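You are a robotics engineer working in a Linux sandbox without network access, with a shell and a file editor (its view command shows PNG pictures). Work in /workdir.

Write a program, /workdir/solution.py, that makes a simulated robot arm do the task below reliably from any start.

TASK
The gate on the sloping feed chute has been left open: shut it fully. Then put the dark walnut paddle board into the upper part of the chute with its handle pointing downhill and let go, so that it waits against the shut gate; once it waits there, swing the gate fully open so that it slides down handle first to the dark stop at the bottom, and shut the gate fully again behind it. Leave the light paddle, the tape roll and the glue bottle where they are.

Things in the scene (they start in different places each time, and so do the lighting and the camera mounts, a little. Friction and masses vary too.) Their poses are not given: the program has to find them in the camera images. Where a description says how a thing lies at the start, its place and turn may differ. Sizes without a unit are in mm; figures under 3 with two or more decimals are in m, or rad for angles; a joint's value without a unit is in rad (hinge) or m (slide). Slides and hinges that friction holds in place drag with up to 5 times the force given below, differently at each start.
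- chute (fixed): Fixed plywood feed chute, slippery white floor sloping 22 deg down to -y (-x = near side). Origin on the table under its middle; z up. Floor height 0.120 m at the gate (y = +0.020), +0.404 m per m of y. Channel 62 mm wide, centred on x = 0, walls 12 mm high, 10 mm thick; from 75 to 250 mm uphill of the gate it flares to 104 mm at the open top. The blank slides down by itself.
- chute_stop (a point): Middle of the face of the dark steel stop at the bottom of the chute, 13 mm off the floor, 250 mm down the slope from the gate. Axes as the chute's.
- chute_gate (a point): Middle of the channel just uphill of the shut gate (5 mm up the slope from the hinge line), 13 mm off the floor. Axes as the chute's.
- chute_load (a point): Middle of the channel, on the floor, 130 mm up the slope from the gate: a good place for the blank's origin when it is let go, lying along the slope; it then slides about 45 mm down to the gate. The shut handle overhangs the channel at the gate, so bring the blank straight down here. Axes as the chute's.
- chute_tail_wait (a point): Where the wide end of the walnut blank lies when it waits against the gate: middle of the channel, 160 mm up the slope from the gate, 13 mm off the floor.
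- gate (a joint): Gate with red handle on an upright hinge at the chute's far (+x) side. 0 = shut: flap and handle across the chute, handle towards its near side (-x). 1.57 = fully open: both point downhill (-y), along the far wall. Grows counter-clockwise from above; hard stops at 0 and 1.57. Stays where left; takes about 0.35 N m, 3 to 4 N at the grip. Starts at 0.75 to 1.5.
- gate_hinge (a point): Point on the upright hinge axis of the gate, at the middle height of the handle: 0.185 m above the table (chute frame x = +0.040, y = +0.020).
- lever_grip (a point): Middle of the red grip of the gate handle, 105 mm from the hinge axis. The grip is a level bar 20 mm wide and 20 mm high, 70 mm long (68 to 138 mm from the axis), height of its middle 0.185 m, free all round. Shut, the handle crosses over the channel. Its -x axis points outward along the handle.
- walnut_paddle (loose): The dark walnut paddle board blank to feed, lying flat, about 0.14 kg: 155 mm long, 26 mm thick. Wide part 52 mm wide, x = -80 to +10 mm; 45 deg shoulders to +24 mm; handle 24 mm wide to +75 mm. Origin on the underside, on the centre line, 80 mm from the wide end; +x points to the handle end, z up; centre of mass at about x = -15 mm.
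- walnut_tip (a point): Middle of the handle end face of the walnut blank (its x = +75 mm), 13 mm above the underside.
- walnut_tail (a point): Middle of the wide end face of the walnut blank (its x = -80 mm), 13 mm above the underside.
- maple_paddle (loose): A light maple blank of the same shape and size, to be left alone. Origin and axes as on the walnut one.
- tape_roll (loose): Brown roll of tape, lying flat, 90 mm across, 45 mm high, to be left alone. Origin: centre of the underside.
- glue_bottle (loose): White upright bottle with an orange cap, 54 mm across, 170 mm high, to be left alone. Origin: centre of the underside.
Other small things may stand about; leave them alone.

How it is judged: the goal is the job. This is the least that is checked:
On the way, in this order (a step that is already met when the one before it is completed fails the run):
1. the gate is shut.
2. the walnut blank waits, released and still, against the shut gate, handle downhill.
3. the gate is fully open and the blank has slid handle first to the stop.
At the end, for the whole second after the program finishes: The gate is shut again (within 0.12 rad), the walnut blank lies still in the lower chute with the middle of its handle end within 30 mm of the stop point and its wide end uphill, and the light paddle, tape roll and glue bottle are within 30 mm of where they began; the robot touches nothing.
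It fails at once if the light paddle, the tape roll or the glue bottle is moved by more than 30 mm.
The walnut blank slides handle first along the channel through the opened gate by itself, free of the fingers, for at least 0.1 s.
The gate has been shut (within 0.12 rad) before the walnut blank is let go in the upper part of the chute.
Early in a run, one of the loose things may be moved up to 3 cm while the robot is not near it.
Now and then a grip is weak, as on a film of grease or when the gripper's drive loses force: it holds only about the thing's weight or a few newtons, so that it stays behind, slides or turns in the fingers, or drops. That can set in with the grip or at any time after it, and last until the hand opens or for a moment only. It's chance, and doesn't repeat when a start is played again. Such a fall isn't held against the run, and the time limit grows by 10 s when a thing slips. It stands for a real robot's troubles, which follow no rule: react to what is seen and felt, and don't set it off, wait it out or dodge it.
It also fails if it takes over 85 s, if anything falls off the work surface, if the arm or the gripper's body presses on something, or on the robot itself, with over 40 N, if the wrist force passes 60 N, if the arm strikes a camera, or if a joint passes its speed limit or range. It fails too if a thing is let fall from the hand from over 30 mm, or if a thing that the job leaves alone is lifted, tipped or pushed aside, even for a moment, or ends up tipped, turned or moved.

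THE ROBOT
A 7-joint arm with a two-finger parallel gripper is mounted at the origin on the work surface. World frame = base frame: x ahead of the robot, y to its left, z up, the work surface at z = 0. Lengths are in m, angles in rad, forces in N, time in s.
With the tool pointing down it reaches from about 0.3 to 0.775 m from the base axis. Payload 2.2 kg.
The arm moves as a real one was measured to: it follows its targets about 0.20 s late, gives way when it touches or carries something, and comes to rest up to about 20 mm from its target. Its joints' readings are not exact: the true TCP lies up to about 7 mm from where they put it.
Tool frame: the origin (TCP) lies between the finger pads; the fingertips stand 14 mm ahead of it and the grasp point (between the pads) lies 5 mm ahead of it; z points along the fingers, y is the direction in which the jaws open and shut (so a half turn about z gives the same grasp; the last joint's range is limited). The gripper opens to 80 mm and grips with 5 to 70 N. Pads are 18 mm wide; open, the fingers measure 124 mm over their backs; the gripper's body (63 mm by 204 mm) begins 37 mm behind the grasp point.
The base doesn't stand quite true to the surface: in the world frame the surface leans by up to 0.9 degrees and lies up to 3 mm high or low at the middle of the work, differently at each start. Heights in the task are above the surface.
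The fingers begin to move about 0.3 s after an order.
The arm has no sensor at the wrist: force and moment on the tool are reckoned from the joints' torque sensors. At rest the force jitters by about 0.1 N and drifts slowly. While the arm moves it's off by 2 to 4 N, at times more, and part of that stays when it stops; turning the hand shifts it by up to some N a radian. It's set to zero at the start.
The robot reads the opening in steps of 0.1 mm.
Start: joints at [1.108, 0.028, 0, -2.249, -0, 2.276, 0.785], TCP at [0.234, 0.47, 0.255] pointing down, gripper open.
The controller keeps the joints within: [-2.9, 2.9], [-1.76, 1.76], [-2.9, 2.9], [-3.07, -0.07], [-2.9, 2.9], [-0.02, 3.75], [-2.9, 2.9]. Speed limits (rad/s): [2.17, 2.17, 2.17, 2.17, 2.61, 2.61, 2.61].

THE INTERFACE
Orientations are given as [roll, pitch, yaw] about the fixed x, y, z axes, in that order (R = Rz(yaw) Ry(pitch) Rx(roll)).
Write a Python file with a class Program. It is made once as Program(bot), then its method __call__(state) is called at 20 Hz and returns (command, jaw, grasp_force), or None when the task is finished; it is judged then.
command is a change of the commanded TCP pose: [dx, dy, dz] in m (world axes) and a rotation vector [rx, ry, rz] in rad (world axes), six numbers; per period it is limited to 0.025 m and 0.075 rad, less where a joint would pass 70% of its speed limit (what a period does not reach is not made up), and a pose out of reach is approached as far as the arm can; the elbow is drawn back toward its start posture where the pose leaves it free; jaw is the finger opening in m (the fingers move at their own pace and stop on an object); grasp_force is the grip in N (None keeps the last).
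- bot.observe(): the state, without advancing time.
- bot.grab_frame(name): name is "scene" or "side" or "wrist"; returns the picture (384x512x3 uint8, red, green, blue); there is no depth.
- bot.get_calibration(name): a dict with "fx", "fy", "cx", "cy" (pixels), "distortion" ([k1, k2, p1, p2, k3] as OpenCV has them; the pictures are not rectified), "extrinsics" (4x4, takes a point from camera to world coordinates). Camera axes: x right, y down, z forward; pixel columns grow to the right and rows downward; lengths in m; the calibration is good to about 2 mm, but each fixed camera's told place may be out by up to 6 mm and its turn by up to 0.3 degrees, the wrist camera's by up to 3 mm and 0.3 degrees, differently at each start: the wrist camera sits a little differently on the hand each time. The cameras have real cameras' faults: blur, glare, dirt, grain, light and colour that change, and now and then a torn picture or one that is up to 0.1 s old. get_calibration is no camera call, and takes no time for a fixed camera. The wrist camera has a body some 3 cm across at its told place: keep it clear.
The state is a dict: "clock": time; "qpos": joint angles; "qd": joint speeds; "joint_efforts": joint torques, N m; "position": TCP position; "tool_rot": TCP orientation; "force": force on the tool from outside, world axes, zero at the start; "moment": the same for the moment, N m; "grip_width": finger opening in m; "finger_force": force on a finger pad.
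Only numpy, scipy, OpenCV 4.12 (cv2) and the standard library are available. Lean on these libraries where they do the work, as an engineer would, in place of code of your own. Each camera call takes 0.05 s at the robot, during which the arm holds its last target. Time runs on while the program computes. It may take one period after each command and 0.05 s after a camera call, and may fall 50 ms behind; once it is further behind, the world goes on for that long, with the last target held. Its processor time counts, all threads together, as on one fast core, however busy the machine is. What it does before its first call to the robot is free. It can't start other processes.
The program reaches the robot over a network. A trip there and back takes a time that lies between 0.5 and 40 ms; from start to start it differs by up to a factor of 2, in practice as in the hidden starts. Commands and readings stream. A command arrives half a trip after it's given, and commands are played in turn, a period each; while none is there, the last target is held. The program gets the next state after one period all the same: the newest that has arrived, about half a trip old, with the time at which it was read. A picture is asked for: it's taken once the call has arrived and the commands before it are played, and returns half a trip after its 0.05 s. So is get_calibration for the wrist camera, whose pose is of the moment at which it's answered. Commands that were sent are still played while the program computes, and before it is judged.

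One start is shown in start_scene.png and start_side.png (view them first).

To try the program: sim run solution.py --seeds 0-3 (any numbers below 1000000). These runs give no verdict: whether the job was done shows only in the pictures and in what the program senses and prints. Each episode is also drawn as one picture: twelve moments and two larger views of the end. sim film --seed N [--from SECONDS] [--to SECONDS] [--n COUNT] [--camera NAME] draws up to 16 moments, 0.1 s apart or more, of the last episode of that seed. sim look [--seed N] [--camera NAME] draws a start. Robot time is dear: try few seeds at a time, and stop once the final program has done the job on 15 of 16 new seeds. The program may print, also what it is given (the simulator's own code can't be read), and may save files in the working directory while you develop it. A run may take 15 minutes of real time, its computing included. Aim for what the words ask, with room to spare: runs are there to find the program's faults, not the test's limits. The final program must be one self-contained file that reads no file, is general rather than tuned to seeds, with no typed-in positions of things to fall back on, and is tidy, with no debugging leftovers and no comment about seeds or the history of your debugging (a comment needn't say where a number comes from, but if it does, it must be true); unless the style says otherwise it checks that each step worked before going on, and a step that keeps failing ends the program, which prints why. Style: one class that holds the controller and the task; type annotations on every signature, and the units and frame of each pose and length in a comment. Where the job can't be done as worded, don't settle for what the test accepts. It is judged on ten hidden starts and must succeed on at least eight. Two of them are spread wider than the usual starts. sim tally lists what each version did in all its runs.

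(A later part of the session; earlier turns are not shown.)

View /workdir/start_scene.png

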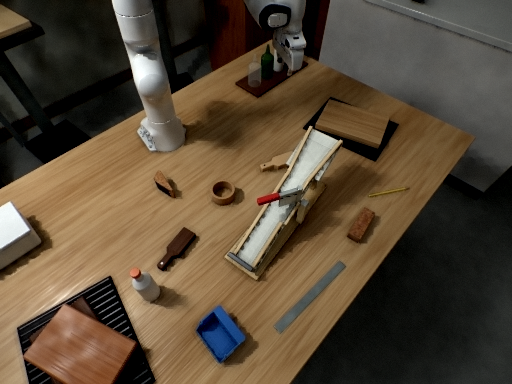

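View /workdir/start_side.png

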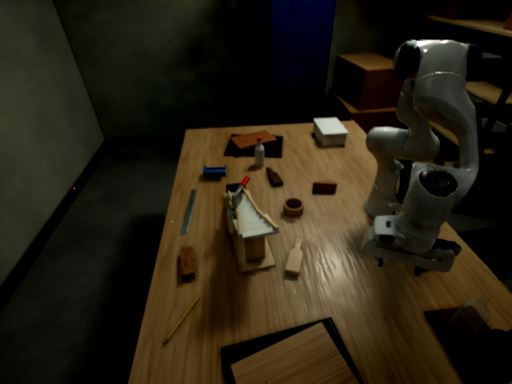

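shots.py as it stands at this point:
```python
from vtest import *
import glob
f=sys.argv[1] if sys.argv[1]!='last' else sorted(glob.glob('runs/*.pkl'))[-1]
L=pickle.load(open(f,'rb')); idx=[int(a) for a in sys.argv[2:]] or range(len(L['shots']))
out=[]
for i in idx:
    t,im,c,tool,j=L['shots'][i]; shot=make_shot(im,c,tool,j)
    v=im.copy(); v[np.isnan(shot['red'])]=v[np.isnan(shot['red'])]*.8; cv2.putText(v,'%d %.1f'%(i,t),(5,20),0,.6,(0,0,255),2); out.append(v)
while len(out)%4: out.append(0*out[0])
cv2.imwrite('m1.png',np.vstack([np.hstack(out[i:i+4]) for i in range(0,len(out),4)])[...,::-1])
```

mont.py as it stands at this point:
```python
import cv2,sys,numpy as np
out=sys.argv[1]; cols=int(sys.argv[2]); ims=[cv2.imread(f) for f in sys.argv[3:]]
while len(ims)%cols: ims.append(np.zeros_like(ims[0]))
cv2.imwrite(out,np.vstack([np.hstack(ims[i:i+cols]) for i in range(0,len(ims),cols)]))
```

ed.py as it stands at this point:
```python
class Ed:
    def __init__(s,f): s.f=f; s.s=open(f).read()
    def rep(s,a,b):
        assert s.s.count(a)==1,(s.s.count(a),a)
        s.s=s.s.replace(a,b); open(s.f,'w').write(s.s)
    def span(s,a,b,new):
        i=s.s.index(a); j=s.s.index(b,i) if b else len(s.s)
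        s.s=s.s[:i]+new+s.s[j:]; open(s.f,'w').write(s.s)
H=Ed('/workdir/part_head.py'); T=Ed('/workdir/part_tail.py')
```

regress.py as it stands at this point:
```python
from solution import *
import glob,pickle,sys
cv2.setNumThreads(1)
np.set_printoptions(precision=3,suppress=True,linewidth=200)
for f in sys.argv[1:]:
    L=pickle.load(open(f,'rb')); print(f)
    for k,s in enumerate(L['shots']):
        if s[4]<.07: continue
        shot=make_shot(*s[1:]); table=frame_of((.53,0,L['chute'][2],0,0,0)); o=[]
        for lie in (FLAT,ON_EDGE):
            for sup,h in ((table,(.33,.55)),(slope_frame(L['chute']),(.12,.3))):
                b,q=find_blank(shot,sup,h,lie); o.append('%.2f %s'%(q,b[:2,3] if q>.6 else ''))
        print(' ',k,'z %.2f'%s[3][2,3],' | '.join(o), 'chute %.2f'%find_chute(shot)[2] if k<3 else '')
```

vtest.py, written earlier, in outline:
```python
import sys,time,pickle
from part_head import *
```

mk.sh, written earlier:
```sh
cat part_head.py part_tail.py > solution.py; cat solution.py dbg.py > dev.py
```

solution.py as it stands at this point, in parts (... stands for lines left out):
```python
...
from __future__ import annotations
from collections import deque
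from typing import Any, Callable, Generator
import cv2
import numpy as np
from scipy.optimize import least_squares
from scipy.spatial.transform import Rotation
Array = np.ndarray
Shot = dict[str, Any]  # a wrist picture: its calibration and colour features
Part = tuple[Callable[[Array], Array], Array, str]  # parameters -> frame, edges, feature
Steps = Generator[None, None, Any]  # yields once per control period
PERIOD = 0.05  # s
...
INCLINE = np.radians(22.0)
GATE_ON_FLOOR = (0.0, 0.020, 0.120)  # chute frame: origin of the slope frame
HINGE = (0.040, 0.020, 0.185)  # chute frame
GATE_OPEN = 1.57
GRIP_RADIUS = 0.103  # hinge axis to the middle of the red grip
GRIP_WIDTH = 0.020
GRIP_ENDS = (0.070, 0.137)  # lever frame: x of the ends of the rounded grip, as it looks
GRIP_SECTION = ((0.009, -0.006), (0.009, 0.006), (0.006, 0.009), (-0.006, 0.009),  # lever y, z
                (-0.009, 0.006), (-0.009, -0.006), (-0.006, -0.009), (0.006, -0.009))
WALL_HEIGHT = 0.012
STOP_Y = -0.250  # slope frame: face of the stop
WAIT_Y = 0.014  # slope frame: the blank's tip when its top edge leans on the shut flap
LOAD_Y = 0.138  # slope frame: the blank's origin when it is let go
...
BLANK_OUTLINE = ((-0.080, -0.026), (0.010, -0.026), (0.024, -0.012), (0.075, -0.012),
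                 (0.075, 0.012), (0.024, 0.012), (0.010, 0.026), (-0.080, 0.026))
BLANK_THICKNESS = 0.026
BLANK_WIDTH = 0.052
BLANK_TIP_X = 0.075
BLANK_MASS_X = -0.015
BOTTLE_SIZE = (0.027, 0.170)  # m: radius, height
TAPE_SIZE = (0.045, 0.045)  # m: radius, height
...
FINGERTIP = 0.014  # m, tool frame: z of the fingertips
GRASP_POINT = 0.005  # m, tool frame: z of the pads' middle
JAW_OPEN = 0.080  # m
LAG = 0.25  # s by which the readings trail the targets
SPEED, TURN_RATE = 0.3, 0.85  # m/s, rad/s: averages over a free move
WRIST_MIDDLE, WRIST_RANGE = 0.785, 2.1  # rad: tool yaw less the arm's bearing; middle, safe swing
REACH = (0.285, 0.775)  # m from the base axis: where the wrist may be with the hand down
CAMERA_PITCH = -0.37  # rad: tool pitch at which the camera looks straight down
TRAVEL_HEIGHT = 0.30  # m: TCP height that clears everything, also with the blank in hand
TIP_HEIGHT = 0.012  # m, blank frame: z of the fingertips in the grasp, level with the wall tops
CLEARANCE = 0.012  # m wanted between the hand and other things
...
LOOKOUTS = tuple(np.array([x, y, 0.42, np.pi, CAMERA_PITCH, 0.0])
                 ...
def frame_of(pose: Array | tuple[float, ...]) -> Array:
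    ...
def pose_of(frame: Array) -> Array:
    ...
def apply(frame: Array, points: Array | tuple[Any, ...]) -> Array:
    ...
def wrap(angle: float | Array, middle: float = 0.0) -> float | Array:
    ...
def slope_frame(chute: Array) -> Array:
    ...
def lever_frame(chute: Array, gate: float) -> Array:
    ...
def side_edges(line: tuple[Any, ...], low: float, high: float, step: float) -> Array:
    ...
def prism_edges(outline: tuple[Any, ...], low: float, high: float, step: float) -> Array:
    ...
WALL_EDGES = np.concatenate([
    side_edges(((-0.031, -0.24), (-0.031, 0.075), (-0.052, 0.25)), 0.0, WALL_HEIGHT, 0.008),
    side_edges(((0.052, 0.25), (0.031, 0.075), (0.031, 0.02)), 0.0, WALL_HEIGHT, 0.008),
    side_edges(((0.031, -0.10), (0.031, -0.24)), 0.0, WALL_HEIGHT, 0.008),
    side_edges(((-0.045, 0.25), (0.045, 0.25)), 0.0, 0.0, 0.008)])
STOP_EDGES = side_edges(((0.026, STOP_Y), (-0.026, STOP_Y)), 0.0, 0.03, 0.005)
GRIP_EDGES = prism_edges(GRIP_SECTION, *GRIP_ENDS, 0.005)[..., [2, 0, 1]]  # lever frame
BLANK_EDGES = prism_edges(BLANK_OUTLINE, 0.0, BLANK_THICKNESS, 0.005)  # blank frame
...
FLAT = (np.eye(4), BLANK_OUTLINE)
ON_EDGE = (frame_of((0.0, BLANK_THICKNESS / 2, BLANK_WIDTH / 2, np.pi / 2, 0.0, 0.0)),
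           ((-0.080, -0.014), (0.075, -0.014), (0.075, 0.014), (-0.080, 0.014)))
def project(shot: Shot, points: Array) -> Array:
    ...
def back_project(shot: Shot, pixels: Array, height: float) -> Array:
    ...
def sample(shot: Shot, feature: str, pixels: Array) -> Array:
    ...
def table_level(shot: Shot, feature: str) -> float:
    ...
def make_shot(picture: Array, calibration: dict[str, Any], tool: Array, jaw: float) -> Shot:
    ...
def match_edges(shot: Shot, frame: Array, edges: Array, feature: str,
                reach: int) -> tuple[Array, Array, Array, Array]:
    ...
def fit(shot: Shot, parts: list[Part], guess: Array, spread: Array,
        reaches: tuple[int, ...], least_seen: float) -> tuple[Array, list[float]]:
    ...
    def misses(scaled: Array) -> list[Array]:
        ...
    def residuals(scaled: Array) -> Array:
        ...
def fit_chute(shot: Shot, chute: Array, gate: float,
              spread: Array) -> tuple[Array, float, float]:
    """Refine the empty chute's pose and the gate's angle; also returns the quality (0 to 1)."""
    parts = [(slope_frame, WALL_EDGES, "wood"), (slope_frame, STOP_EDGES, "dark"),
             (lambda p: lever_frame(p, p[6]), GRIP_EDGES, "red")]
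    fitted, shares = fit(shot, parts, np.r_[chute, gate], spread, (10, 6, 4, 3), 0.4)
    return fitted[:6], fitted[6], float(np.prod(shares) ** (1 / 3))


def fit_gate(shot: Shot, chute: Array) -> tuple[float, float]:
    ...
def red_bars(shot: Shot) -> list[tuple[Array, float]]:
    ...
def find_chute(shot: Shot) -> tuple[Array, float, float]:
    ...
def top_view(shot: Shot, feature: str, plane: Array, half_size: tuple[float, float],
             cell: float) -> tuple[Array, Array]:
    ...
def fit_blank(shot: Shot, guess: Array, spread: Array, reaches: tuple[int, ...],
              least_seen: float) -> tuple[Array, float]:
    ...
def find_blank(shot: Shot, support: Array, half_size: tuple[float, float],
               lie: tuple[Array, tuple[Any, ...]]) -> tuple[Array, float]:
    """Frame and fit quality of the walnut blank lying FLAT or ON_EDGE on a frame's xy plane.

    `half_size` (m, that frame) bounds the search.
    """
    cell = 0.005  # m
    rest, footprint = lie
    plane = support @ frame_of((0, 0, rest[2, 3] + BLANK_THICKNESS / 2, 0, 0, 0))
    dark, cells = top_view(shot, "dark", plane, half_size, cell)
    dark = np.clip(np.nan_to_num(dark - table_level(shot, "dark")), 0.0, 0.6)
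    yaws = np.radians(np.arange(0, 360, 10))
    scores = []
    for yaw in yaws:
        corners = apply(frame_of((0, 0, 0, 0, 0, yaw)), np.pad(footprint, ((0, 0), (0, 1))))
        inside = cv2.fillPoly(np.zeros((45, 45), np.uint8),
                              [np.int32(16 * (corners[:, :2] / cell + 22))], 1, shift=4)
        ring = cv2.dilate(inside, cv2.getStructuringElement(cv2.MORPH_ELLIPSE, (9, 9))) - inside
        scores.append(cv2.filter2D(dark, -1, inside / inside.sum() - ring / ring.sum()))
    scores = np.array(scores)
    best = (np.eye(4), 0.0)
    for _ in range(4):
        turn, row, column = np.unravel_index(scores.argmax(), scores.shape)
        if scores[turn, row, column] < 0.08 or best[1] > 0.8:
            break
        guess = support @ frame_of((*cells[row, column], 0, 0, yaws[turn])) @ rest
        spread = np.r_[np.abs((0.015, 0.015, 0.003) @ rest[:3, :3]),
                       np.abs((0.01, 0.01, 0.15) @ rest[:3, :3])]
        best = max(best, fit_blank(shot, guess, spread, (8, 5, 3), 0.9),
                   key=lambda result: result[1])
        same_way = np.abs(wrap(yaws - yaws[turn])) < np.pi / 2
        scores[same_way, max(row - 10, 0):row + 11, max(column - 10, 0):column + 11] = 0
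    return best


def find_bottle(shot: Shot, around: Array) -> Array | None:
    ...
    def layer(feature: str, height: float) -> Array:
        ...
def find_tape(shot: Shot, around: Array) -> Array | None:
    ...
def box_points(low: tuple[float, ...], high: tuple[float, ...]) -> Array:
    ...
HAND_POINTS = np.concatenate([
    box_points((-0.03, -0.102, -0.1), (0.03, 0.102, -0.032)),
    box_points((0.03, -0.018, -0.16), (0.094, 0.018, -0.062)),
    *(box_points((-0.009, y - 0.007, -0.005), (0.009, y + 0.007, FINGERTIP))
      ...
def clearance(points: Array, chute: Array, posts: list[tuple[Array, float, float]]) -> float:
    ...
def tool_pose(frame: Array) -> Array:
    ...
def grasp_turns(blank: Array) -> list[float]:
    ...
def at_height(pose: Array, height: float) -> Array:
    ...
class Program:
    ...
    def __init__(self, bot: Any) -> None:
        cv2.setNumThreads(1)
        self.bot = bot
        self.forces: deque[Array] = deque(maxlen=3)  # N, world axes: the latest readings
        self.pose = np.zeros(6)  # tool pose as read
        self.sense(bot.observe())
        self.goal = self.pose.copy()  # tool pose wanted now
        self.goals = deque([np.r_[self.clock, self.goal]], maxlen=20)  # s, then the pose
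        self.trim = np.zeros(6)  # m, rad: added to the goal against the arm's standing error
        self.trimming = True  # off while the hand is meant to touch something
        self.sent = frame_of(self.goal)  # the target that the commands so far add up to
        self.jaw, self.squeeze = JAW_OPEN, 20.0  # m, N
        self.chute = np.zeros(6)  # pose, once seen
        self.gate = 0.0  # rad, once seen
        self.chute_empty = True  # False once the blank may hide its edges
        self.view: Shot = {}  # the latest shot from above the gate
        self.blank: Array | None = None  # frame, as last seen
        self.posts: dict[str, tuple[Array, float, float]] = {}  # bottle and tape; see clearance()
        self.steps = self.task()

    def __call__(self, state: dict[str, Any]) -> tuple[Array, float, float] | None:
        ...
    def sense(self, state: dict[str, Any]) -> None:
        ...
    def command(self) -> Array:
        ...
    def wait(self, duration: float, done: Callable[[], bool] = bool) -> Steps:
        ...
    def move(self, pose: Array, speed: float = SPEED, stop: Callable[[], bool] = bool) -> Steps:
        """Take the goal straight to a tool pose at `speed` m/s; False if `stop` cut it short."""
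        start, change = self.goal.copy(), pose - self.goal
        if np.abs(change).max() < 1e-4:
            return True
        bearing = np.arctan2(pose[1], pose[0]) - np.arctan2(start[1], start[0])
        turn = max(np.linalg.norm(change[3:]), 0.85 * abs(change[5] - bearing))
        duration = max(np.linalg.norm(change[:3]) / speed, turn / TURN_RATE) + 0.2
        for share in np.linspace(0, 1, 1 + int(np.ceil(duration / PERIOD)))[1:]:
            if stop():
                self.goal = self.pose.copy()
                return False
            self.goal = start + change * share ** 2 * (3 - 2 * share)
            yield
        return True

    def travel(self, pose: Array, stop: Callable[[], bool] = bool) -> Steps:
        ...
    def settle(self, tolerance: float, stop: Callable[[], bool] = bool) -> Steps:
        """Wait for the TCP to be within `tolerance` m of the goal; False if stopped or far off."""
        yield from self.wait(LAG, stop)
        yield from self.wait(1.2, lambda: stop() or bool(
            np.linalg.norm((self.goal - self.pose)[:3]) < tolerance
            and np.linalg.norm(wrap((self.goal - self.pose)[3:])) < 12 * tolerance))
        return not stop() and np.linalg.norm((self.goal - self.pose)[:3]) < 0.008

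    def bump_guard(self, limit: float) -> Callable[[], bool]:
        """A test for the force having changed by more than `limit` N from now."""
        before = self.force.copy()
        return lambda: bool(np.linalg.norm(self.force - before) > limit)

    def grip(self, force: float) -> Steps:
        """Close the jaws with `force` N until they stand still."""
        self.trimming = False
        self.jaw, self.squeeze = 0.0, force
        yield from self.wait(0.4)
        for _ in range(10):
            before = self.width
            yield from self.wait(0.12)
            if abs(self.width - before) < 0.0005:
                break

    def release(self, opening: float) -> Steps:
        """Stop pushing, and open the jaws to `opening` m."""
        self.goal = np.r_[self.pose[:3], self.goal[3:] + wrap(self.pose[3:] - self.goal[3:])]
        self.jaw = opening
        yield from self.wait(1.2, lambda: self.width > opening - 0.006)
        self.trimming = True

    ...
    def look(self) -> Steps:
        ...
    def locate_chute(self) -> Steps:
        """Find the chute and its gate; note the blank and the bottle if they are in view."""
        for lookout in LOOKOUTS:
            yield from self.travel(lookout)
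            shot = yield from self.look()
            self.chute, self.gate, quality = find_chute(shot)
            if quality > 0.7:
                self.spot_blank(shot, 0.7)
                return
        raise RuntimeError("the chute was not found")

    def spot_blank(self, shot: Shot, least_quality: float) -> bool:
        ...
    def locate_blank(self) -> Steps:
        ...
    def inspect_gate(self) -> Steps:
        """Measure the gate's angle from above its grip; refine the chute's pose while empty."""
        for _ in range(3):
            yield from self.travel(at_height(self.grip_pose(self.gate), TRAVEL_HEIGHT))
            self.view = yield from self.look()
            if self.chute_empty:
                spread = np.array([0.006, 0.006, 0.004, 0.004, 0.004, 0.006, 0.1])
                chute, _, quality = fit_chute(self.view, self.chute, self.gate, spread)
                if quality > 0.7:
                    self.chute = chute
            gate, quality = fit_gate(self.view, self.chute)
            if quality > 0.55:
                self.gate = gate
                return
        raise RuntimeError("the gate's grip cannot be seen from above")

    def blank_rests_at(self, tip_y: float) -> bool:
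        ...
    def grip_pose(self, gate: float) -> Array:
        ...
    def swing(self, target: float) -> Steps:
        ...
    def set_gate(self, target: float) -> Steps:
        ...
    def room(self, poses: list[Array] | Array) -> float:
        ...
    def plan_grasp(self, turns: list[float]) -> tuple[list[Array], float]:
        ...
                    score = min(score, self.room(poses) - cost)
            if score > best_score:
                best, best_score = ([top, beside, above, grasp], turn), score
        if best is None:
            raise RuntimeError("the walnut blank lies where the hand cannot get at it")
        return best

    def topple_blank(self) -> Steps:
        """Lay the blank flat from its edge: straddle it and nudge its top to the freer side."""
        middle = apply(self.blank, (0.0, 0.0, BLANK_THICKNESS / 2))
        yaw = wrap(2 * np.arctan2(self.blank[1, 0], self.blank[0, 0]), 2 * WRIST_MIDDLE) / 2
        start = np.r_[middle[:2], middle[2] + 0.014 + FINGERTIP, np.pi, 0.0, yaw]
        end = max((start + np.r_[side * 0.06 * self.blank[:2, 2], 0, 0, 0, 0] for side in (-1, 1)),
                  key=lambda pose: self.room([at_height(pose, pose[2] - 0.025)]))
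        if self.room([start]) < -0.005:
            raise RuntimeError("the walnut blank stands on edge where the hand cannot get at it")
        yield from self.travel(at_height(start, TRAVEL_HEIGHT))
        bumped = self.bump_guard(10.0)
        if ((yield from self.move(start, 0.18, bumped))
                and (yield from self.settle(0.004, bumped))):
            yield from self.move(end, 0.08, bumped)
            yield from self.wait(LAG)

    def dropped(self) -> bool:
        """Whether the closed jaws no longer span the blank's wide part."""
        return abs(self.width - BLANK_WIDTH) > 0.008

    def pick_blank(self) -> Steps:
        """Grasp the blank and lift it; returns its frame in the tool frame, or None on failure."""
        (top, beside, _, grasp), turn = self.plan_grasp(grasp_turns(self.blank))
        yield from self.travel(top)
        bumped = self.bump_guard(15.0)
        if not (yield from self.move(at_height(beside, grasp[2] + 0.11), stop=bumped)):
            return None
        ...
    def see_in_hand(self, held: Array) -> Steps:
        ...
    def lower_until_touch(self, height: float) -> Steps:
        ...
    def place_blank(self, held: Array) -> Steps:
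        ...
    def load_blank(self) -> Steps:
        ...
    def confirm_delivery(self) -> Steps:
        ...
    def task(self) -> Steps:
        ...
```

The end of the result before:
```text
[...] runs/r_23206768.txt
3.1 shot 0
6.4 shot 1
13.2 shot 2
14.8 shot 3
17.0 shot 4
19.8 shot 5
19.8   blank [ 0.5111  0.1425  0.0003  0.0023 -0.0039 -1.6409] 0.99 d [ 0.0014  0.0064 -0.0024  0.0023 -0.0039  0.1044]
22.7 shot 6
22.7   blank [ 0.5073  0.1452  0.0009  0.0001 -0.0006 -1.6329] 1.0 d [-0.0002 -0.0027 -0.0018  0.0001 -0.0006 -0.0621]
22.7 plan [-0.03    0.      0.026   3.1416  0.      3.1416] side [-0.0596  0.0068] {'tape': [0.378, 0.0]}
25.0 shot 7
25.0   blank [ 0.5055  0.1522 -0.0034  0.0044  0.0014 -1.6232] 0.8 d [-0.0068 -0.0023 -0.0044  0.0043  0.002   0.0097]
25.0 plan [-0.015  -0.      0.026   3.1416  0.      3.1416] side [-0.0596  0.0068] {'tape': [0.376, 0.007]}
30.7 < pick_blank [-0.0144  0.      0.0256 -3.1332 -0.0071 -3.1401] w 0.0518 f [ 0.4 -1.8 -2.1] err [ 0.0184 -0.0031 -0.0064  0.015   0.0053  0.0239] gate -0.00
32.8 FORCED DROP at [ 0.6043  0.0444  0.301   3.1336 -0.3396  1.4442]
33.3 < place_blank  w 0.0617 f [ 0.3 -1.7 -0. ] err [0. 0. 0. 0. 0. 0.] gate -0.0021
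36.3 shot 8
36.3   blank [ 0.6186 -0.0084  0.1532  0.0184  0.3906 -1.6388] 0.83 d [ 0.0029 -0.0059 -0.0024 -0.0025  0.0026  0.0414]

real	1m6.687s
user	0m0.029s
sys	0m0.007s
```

```bash
cd /workdir; python3 shots.py runs/r_23206682.pkl 3 4 5 6 7 8; cp m1.png m2.png;  python3 shots.py runs/r_23206768.pkl 0 2 3 4 5 6 7 8; cp m1.png m3.png; python3 shots.py runs/r_23206689.pkl 5 7 8 9;  python3 mont.py m4.png 1 m2.png m3.png; head -40 runs/r_23206768.txt; python3 - <<'E'
import pickle,numpy as np,glob
np.set_printoptions(precision=2,suppress=True,linewidth=200)
for f in sorted(glob.glob('runs/*.pkl')):
    L=pickle.load(open(f,'rb')); q=np.array([s[0]['qd'] for s in L['states']])/[2.17,2.17,2.17,2.17,2.61,2.61,2.61]
    i=abs(q).max(1).argmax(); print(f,L['states'][i][0]['clock'],q[i],L['states'][i][0]['position'],L['states'][i][0]['qpos'])
E
```

View /workdir/m4.png

View /workdir/m1.png

```text
3.1 shot 0
3.1   chute [ 0.6136 -0.1086  0.0027  0.0045 -0.0036 -0.1143] 1.3997 0.9687
3.1   blank [ 0.5627 -0.34    0.002   0.0001 -0.0003  2.616 ] 0.19 d [ 0.0039 -0.0039 -0.0007  0.0001 -0.0003 -0.1765]
3.1   blank [ 0.7054 -0.2658  0.0027  0.0001 -0.      1.3231] 0.0 d [ 0.006  -0.0095 -0.      0.0001 -0.     -0.0732]
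3.1   blank [ 0.6248 -0.36    0.0021  0.0004  0.0004 -0.0605] 0.24 d [ 0.0075  0.008  -0.0006  0.0004  0.0004  0.2886]
3.1   blank [0.4026 0.5355 0.0024 0.0004 0.0007 1.7894] 0.35 d [ 0.0108  0.0005 -0.0003  0.0004  0.0007  0.0441]
3.1   blank [ 0.6753 -0.2748  0.0509 -0.09   -0.3793  1.6856] 0.0 d [-0.0223 -0.0016  0.0005 -0.0006 -0.0007  0.0367]
3.1   blank [ 0.6744 -0.2899  0.0454 -0.0297  0.3877 -1.7724] 0.0 d [ 0.0177  0.0062  0.001  -0.      0.0002 -0.0822]
3.1   blank [ 0.5653 -0.3229  0.0239 -0.3456 -0.1845  2.5504] 0.23 d [ 0.0128  0.0046 -0.0013 -0.0008 -0.0018  0.0135]
3.1   blank [ 0.5631 -0.3792  0.0036 -0.1431  0.3639 -2.0792] 0.0 d [ 0.0177  0.0018  0.0011 -0.0002  0.0013 -0.0193]
3.1   blank [0.3896 0.5214 0.0299 1.5708 0.     1.686 ] 0.44 d [ 0.0246  0.0012 -0.0034  0.     -0.0594 -0.    ]
3.1   blank [ 0.6646 -0.2418  0.0281  1.5699 -0.0006  1.4426] 0.3 d [ 0.0103 -0.0006 -0.0044 -0.0008  0.0464  0.0006]
3.1   blank [ 0.4161  0.5176  0.0296  1.5712 -0.0007 -1.4745] 0.41 d [-0.0212  0.0009  0.0031  0.0003 -0.0783  0.0008]
3.1   blank [ 0.6946 -0.2597  0.0284  1.5722 -0.0002 -1.7413] 0.46 d [-0.0029 -0.0003 -0.0013  0.0014  0.0041  0.0002]
3.1   blank [ 0.6485 -0.235   0.0934  1.5031 -0.3827  1.6223] 0.18 d [-0.0118  0.0001  0.0074 -0.002   0.1524 -0.0004]
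3.1   blank [ 0.667  -0.2311  0.0952  1.6352  0.3837 -1.5273] 0.43 d [ 0.0006 -0.0006  0.0006  0.0015  0.1449 -0.0001]
3.1   blank [ 0.6694 -0.272   0.0783  1.6524  0.3804 -1.4811] 0.24 d [-0.0088 -0.001   0.002   0.0015  0.0133  0.0002]
3.1   blank [ 0.6517 -0.2784  0.0757  1.5194 -0.3856  1.5807] 0.0 d [-0.003  -0.0001  0.0155 -0.0011  0.1137  0.0002]
6.4 shot 1
6.4   chute [ 0.6132 -0.1143 -0.0017  0.0039 -0.0034 -0.1204] 1.3948 0.0
6.4   gate 1.3989 0.8056
7.8 > grip 40.0
8.6 < grip  w 0.02 f [-2.5 -0.2  0.8] err [ 0.0016 -0.0006 -0.0003  0.0144 -0.0041  0.0132] gate 1.3989
8.6 > swing 0.0
11.4 < swing  w 0.0201 f [  1.3 -19.7  -3.9] err [-0.0101 -0.0422 -0.0016 -0.024   0.0274  0.0445] gate 0.0
11.4 > release 0.046
12.0 < release  w 0.0438 f [ 2.6 -1.1 -1.1] err [-0.0001 -0.0007 -0.0002 -0.0045  0.0005  0.0085] gate 0.0
13.2 shot 2
13.2   chute [ 0.612  -0.1075 -0.0031  0.0019 -0.0039 -0.1162] 0.0165 0.0
13.2   gate -0.0021 0.8889
14.8 shot 3
14.8   blank [ 0.5629 -0.341   0.0018  0.0002 -0.0003  2.603 ] 0.2 d [ 0.0097 -0.006  -0.0009  0.0002 -0.0003 -0.1896]
14.8   blank [ 0.6244 -0.3548  0.002   0.0005  0.0003  0.062 ] 0.23 d [-0.0006  0.0002 -0.0007  0.0005  0.0003  0.062 ]
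14.8   blank [0.4019 0.5334 0.0024 0.0004 0.0004 1.7867] 0.31 d [ 0.0088  0.0016 -0.0003  0.0004  0.0004  0.0414]
14.8   blank [ 0.3721 -0.5372  0.0029 -0.0003  0.0003  1.5057] 0.27 d [-0.0016  0.0032  0.0002 -0.0003  0.0003 -0.2397]
14.8   blank [ 0.5604 -0.3251  0.0229 -0.3883 -0.0359  2.9355] 0.22 d [ 0.0121  0.0049 -0.0012 -0.0012 -0.0018  0.2492]
14.8   blank [ 0.619  -0.3692  0.0087  0.3157  0.2326 -0.7337] 0.23 d [ 0.0074 -0.0008 -0.0005  0.0002  0.002   0.0406]
14.8   blank [ 0.6123 -0.3632  0.0109  0.2247 -0.3194  0.8185] 0.0 d [ 0.0035  0.0046 -0.0004 -0.0001  0.0002 -0.0788]
14.8   blank [ 0.599  -0.074   0.1279  0.3873 -0.0255 -0.0618] 0.33 d [ 0.0085  0.0078 -0.0002 -0.0004 -0.0003 -0.1176]
14.8   blank [ 0.3902  0.5101  0.0296  1.5698 -0.0002  1.6889] 0.39 d [ 0.0125  0.0009  0.0002 -0.001  -0.0564  0.0002]
runs/r_23206678.pkl 28.4917 [ 0.02 -0.1  -0.06 -0.08 -0.19 -0.    0.53] [0.58 0.08 0.27] [ 0.02  0.1   0.09 -2.15  0.19  2.39 -0.05]
runs/r_23206682.pkl 29.3917 [-0.07 -0.15 -0.16 -0.06  0.06 -0.   -0.51] [0.49 0.02 0.34] [ 0.3  -0.23 -0.27 -2.32 -0.    2.19  0.07]
runs/r_23206689.pkl 21.9583 [-0.22  0.14 -0.11  0.16  0.3   0.02 -0.69] [0.53 0.21 0.3 ] [ 0.47  0.04 -0.13 -2.15  0.18  2.33 -0.  ]
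runs/r_23206768.pkl 4.575 [-0.    0.31 -0.15  0.26  0.15 -0.13 -0.59] [ 0.51 -0.07  0.38] [ 0.23 -0.25 -0.37 -2.28  0.06  2.26  0.19]
```

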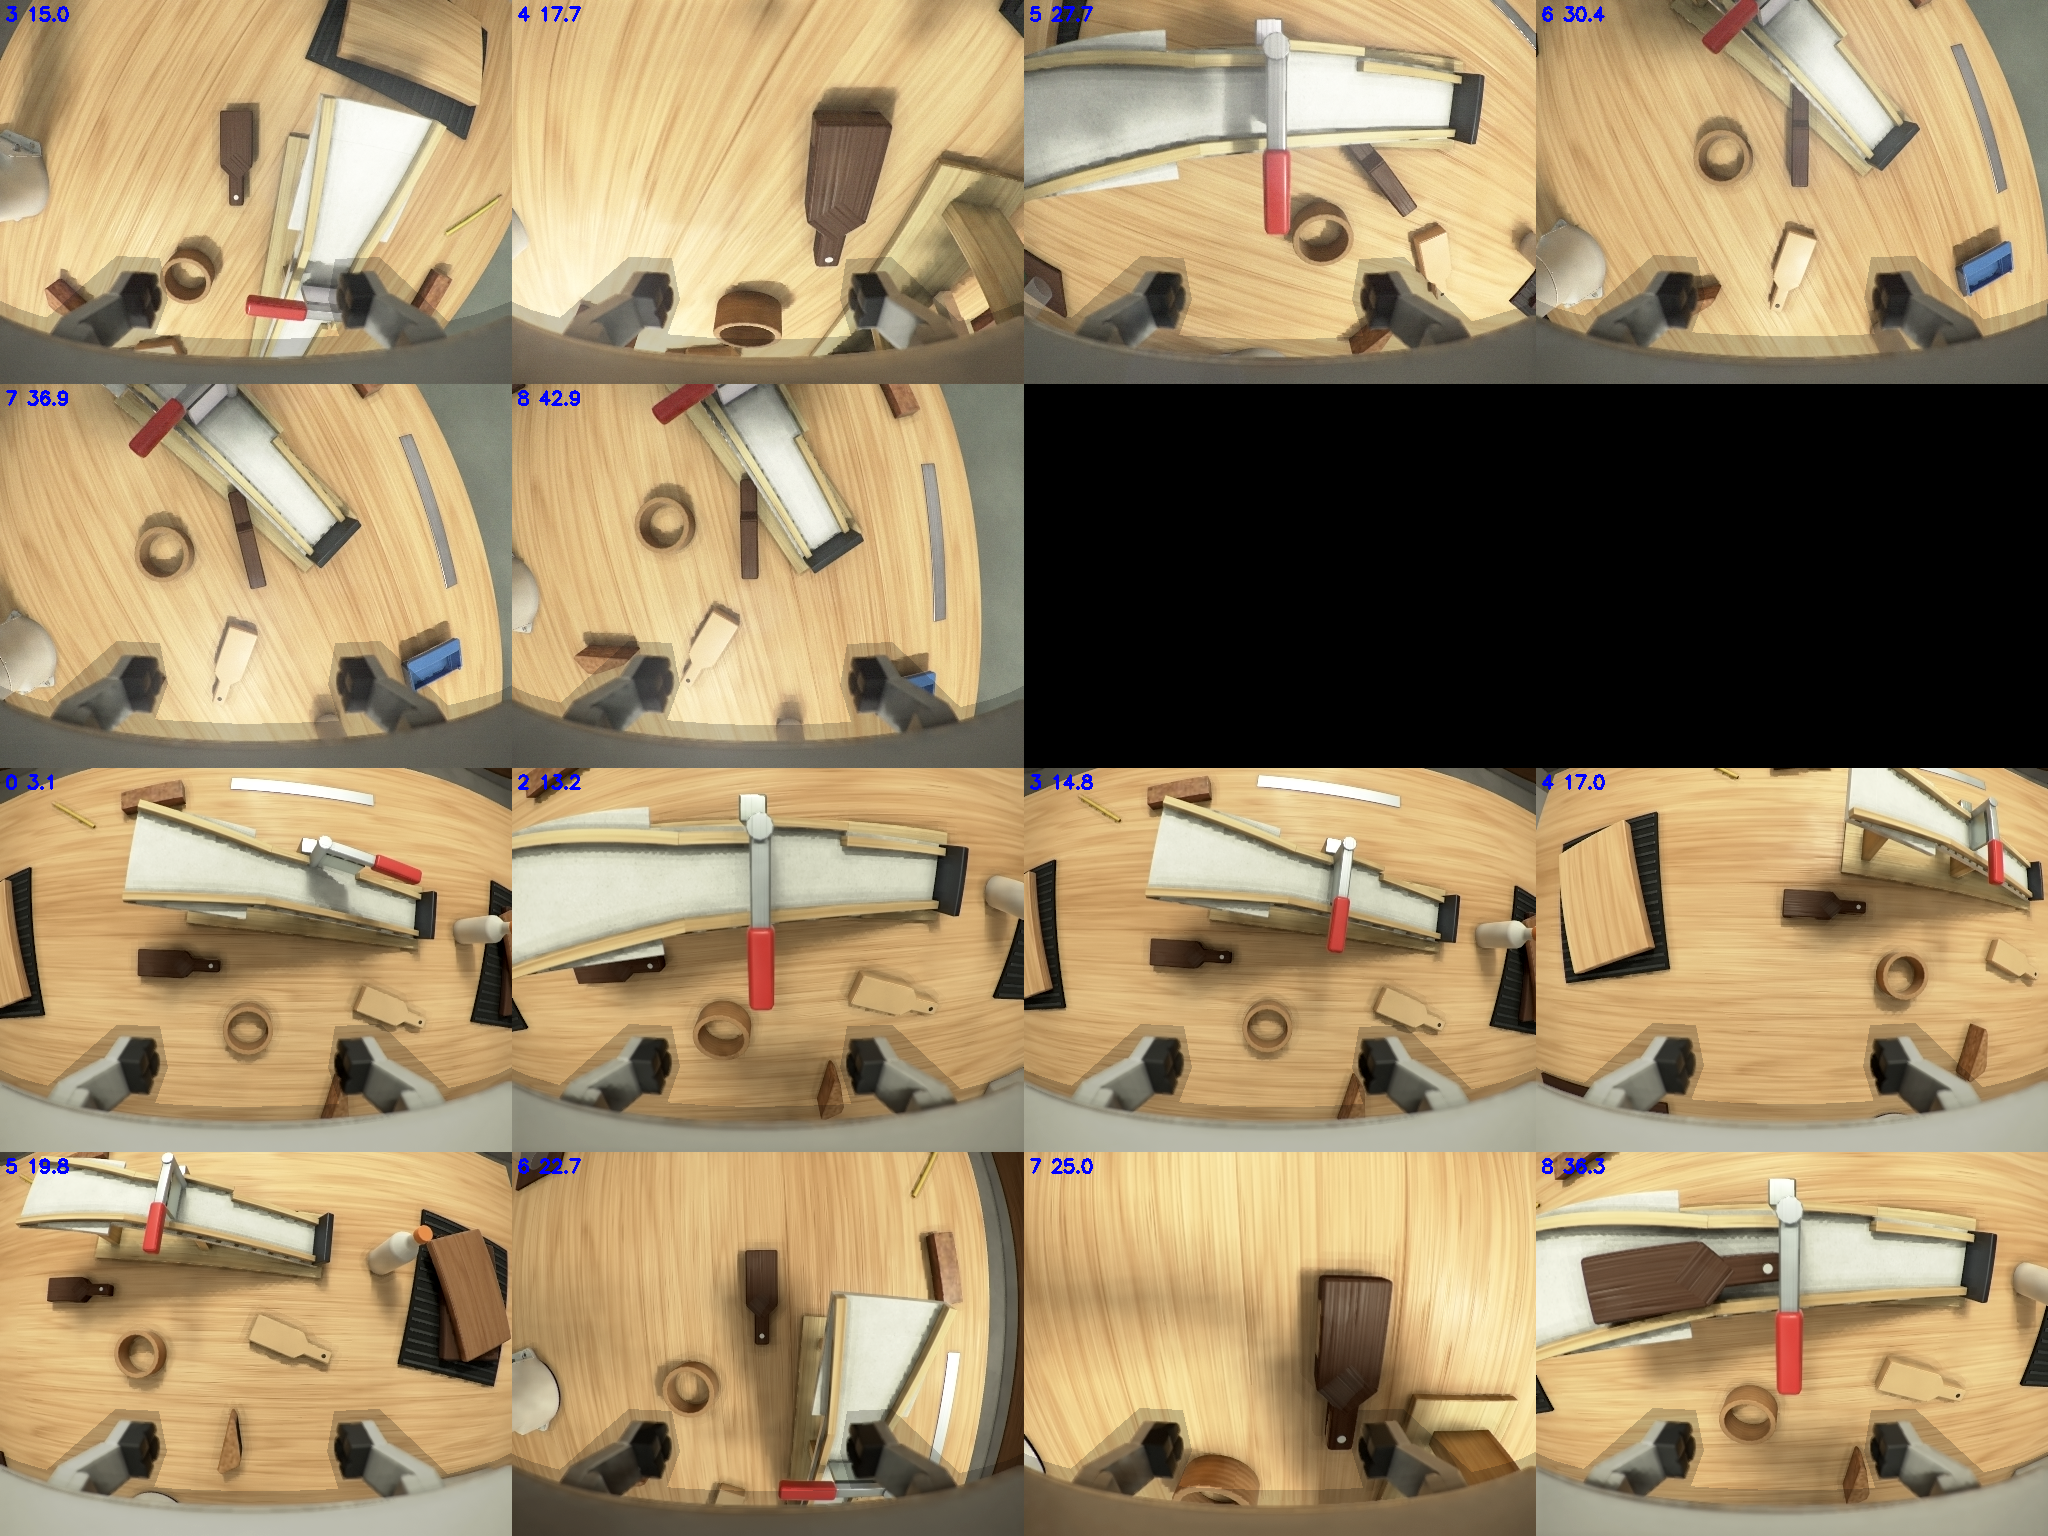

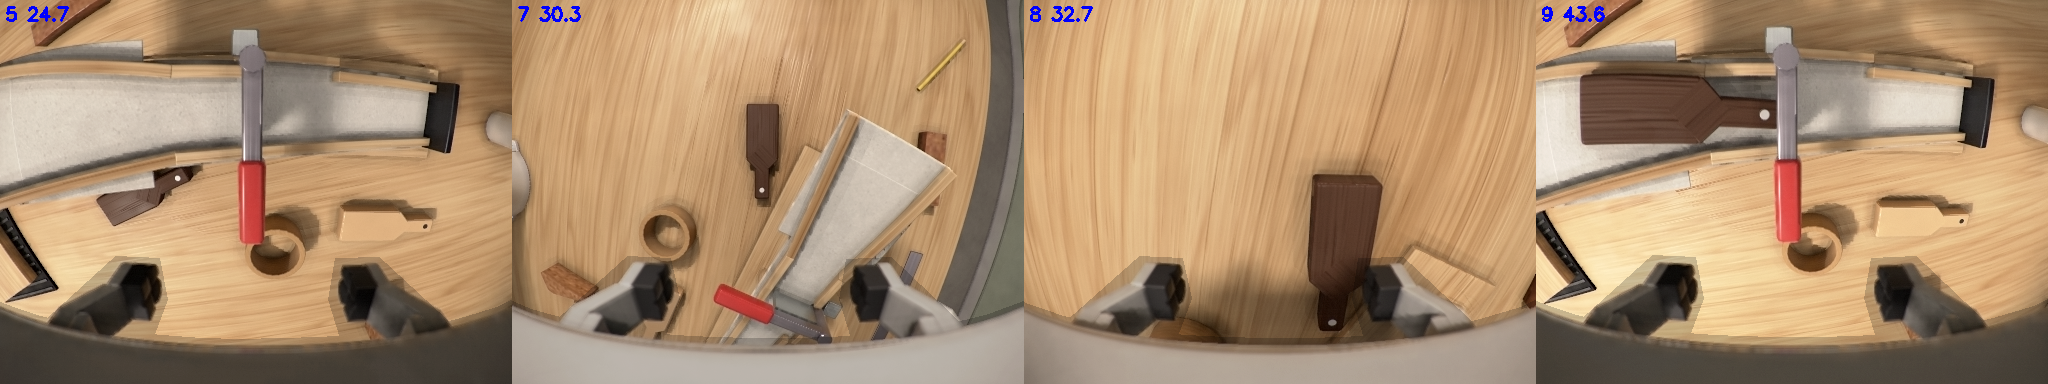

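```bash
cd /workdir; python3 - <<'E'
from ed import *
H.rep('''    dark = np.clip(np.nan_to_num(dark - table_level(shot, "dark")), 0.0, 0.6)
''','''    dark = np.maximum(np.nan_to_num(dark - table_level(shot, "dark")), 0.0)
    wider = cv2.getStructuringElement(cv2.MORPH_ELLIPSE, (21, 21))  # than the blank: shadows, mats
    dark = np.minimum(cv2.morphologyEx(dark, cv2.MORPH_TOPHAT, wider), 0.7)
''')
H.rep("float(np.prod(shares) ** (1 / 3))","float(np.dot(shares, (0.5, 0.2, 0.3)))")
T.rep('''            if quality > 0.7:
                self.spot_blank''','''            if quality > 0.65:
                self.spot_blank''')
T.rep('''                if quality > 0.7:
                    self.chute = chute''','''                if quality > 0.6:
                    self.chute = chute''')
T.rep('''            if stop():
                self.goal = self.pose.copy()
''','''            if stop():
''')
T.span("    def bump_guard(","    def grip(",'''    def bump_guard(self, limit: float) -> Callable[[], bool]:
        """A test for the force changing by over `limit` N from now, which also ends the push."""
        def bumped() -> bool:
            if np.linalg.norm(self.force - before) <= limit:
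                return False
            self.goal = self.pose.copy()
            return True

        before = self.force.copy()
        return bumped

''')
T.rep("self.goal = np.r_[self.pose[:3], self.goal[3:] + wrap(self.pose[3:] - self.goal[3:])]","self.goal = self.pose.copy()")
T.span("    def topple_blank(","    def dropped(",'''    def topple_blank(self) -> Steps:
        """Lay the blank flat from its edge: straddle it and tip its top to the freer side."""
        middle = apply(self.blank, (0.0, 0.0, BLANK_THICKNESS / 2))
        heading = np.arctan2(self.blank[1, 0], self.blank[0, 0])
        start = np.r_[middle[:2], middle[2] + 0.011 + FINGERTIP, np.pi, 0.0,
                      wrap(2 * heading, 2 * WRIST_MIDDLE) / 2]
        if self.room([start]) < -0.005:
            raise RuntimeError("the walnut blank stands on edge where the hand cannot get at it")
        spine = apply(self.blank, [(x, 0.0, BLANK_THICKNESS / 2) for x in (-0.08, 0.0, 0.075)])
        way = max((self.blank[:3, 2], -self.blank[:3, 2]), key=lambda side: clearance(
            spine + BLANK_WIDTH * side, self.chute, list(self.posts.values())))
        touch = start + np.r_[way * (JAW_OPEN - BLANK_THICKNESS) / 2, 0, 0, 0]
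        yield from self.travel(at_height(start, TRAVEL_HEIGHT))
        bumped = self.bump_guard(10.0)
        if ((yield from self.move(start, 0.18, bumped))
                and (yield from self.move(touch, 0.08, bumped))
                and (yield from self.settle(0.004, bumped))):
            # Rising with the blank's top keeps the pad's friction from holding it down.
            yield from self.move(touch + np.r_[0.036 * way[:2], 0.022, 0, 0, 0], 0.08, bumped)
            yield from self.wait(LAG)

''')
E
sh mk.sh; mv runs/* old/; python3 regress.py old/r_23206768.pkl old/r_22922680.pkl old/r_22666992.pkl old/r_23206682.pkl
python3 - <<'E'
from vtest import *
L=pickle.load(open('old/r_23206768.pkl','rb')); out=[]
for k in (1,2):
    s=L['shots'][k]; shot=make_shot(*s[1:]); g=(1.4,0)[k-1]
    parts = [(slope_frame, WALL_EDGES, "wood"), (slope_frame, STOP_EDGES, "dark"),(lambda p: lever_frame(p, p[6]), GRIP_EDGES, "red")]
    p,sh=fit(shot,parts,np.r_[L['chute'],g],np.array([0.006, 0.006, 0.004, 0.004, 0.004, 0.006, 0.1]),(10,6,4,3),.4); print(p,sh)
    v=cv2.resize(s[1],None,fx=2,fy=2,interpolation=cv2.INTER_CUBIC)
    draw(v,shot,slope_frame(p),WALL_EDGES,(0,0,255));draw(v,shot,slope_frame(p),STOP_EDGES,(0,255,0));draw(v,shot,lever_frame(p,p[6]),GRIP_EDGES,(0,255,255)); out.append(v)
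cv2.imwrite('m1.png',np.hstack(out)[...,::-1])
E
```

View /workdir/m1.png

```text
old/r_23206768.pkl
  0 z 0.42 1.00 [0.502 0.134] | 0.23  | 0.47  | 0.43  chute 0.97
  1 z 0.30 0.32  | 0.28  | 0.34  | 0.52  chute 0.51
  2 z 0.30 0.42  | 0.21  | 0.47  | 0.43  chute 0.95
  3 z 0.42 1.00 [0.512 0.151] | 0.33  | 0.51  | 0.26  
  4 z 0.42 1.00 [0.51  0.157] | 0.46  | 0.51  | 0.38  
  5 z 0.42 0.99 [0.511 0.142] | 0.25  | 0.53  | 0.00  
  6 z 0.37 1.00 [0.507 0.145] | 0.15  | 0.41  | 0.14  
  7 z 0.14 0.80 [0.505 0.152] | 0.00  | 0.42  | 0.00  
  8 z 0.30 0.31  | 0.86 [ 0.619 -0.009] | 0.28  | 0.31  
old/r_22922680.pkl
  0 z 0.42 0.98 [ 0.511 -0.237] | 0.52  | 0.63 [ 0.493 -0.218] | 0.59  chute 0.98
  1 z 0.30 1.00 [ 0.53  -0.251] | 0.46  | 0.49  | 0.46  chute 0.95
  2 z 0.30 0.96 [ 0.529 -0.249] | 0.36  | 0.45  | 0.32  chute 0.95
  3 z 0.37 0.94 [ 0.526 -0.257] | 0.30  | 0.56  | 0.31  
  4 z 0.13 1.00 [ 0.532 -0.248] | 0.20  | 0.36  | 0.27  
  5 z 0.30 0.96 [ 0.552 -0.263] | 0.18  | 0.45  | 0.28  
  6 z 0.37 0.91 [ 0.55  -0.271] | 0.57  | 0.49  | 0.38  
  7 z 0.13 0.93 [ 0.555 -0.261] | 0.46  | 0.39  | 0.21  
  8 z 0.30 0.30  | 0.30  | 0.36  | 0.46  
  9 z 0.42 0.48  | 0.30  | 0.48  | 0.57  
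  10 z 0.37 0.36  | 0.00  | 0.51  | 0.41  
  11 z 0.42 0.47  | 0.44  | 0.58  | 0.49  
  12 z 0.37 0.45  | 0.00  | 0.52  | 0.00  
  13 z 0.12 0.39  | 0.00  | 0.54  | 0.00  
  14 z 0.37 0.46  | 0.16  | 0.49  | 0.00  
  15 z 0.32 0.31  | 0.19  | 0.46  | 0.00  
  16 z 0.37 0.40  | 0.40  | 0.38  | 0.43  
  17 z 0.37 0.55  | 0.37  | 0.54  | 0.34  
  18 z 0.32 0.49  | 0.25  | 0.49  | 0.05  
old/r_22666992.pkl
  0 z 0.42 0.97 [ 0.456 -0.152] | 0.35  | 0.68 [ 0.474 -0.142] | 0.00  chute 0.89
  1 z 0.30 1.00 [ 0.454 -0.159] | 0.30  | 0.75 [ 0.473 -0.147] | 0.60  chute 0.64
  2 z 0.30 1.00 [ 0.455 -0.173] | 0.16  | 0.74 [ 0.474 -0.16 ] | 0.31  chute 0.72
  3 z 0.37 0.98 [ 0.459 -0.184] | 0.34  | 0.53  | 0.28  
  4 z 0.14 1.00 [ 0.461 -0.173] | 0.00  | 0.47  | 0.00  
  6 z 0.30 0.51  | 0.81 [0.667 0.024] | 0.72 [ 0.486 -0.042] | 0.26  
  7 z 0.30 0.40  | 0.74 [ 0.615 -0.219] | 0.57  | 0.43  
  8 z 0.42 0.59  | 0.79 [ 0.611 -0.218] | 0.41  | 0.59  
  9 z 0.30 0.38  | 0.76 [ 0.612 -0.221] | 0.51  | 0.71 [ 0.64  -0.226] 
  10 z 0.30 0.45  | 0.77 [ 0.61  -0.217] | 0.73 [ 0.485 -0.038] | 0.43  
  11 z 0.42 0.52  | 0.77 [ 0.612 -0.217] | 0.70 [ 0.654 -0.057] | 0.47  
  12 z 0.30 0.48  | 0.76 [ 0.61  -0.217] | 0.72 [ 0.487 -0.041] | 0.40  
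  13 z 0.42 0.55  | 0.78 [ 0.613 -0.217] | 0.69 [ 0.653 -0.057] | 0.44  
old/r_23206682.pkl
  0 z 0.42 0.81 [0.391 0.278] | 0.00  | 0.66 [0.599 0.136] | 0.29  chute 0.98
  1 z 0.30 0.77 [0.373 0.248] | 0.29  | 0.57  | 0.48  chute 0.94
  2 z 0.30 0.92 [0.37 0.25] | 0.00  | 0.55  | 0.29  chute 0.95
  3 z 0.37 0.98 [0.375 0.247] | 0.00  | 0.39  | 0.48  
  4 z 0.14 0.93 [0.371 0.253] | 0.00  | 0.44  | 0.00  
  5 z 0.30 0.38  | 0.00  | 0.70 [ 0.494 -0.017] | 0.43  
  6 z 0.37 0.60 [ 0.521 -0.005] | 0.20  | 0.95 [ 0.529 -0.013] | 0.43  
  7 z 0.37 0.49  | 0.31  | 0.87 [ 0.537 -0.025] | 0.53  
  8 z 0.37 0.53  | 0.29  | 0.89 [ 0.538 -0.025] | 0.62 [ 0.538 -0.018] 
  9 z 0.37 0.54  | 0.31  | 0.89 [ 0.538 -0.025] | 0.64 [ 0.538 -0.018] 
[ 0.6132 -0.1143 -0.0017  0.0039 -0.0034 -0.1204  1.3948] [0.7580645161290323, 0.0, 0.9722222222222222]
[ 0.612  -0.1075 -0.0031  0.0019 -0.0039 -0.1162  0.0165] [0.9801980198019802, 0.0, 0.8611111111111112]
```

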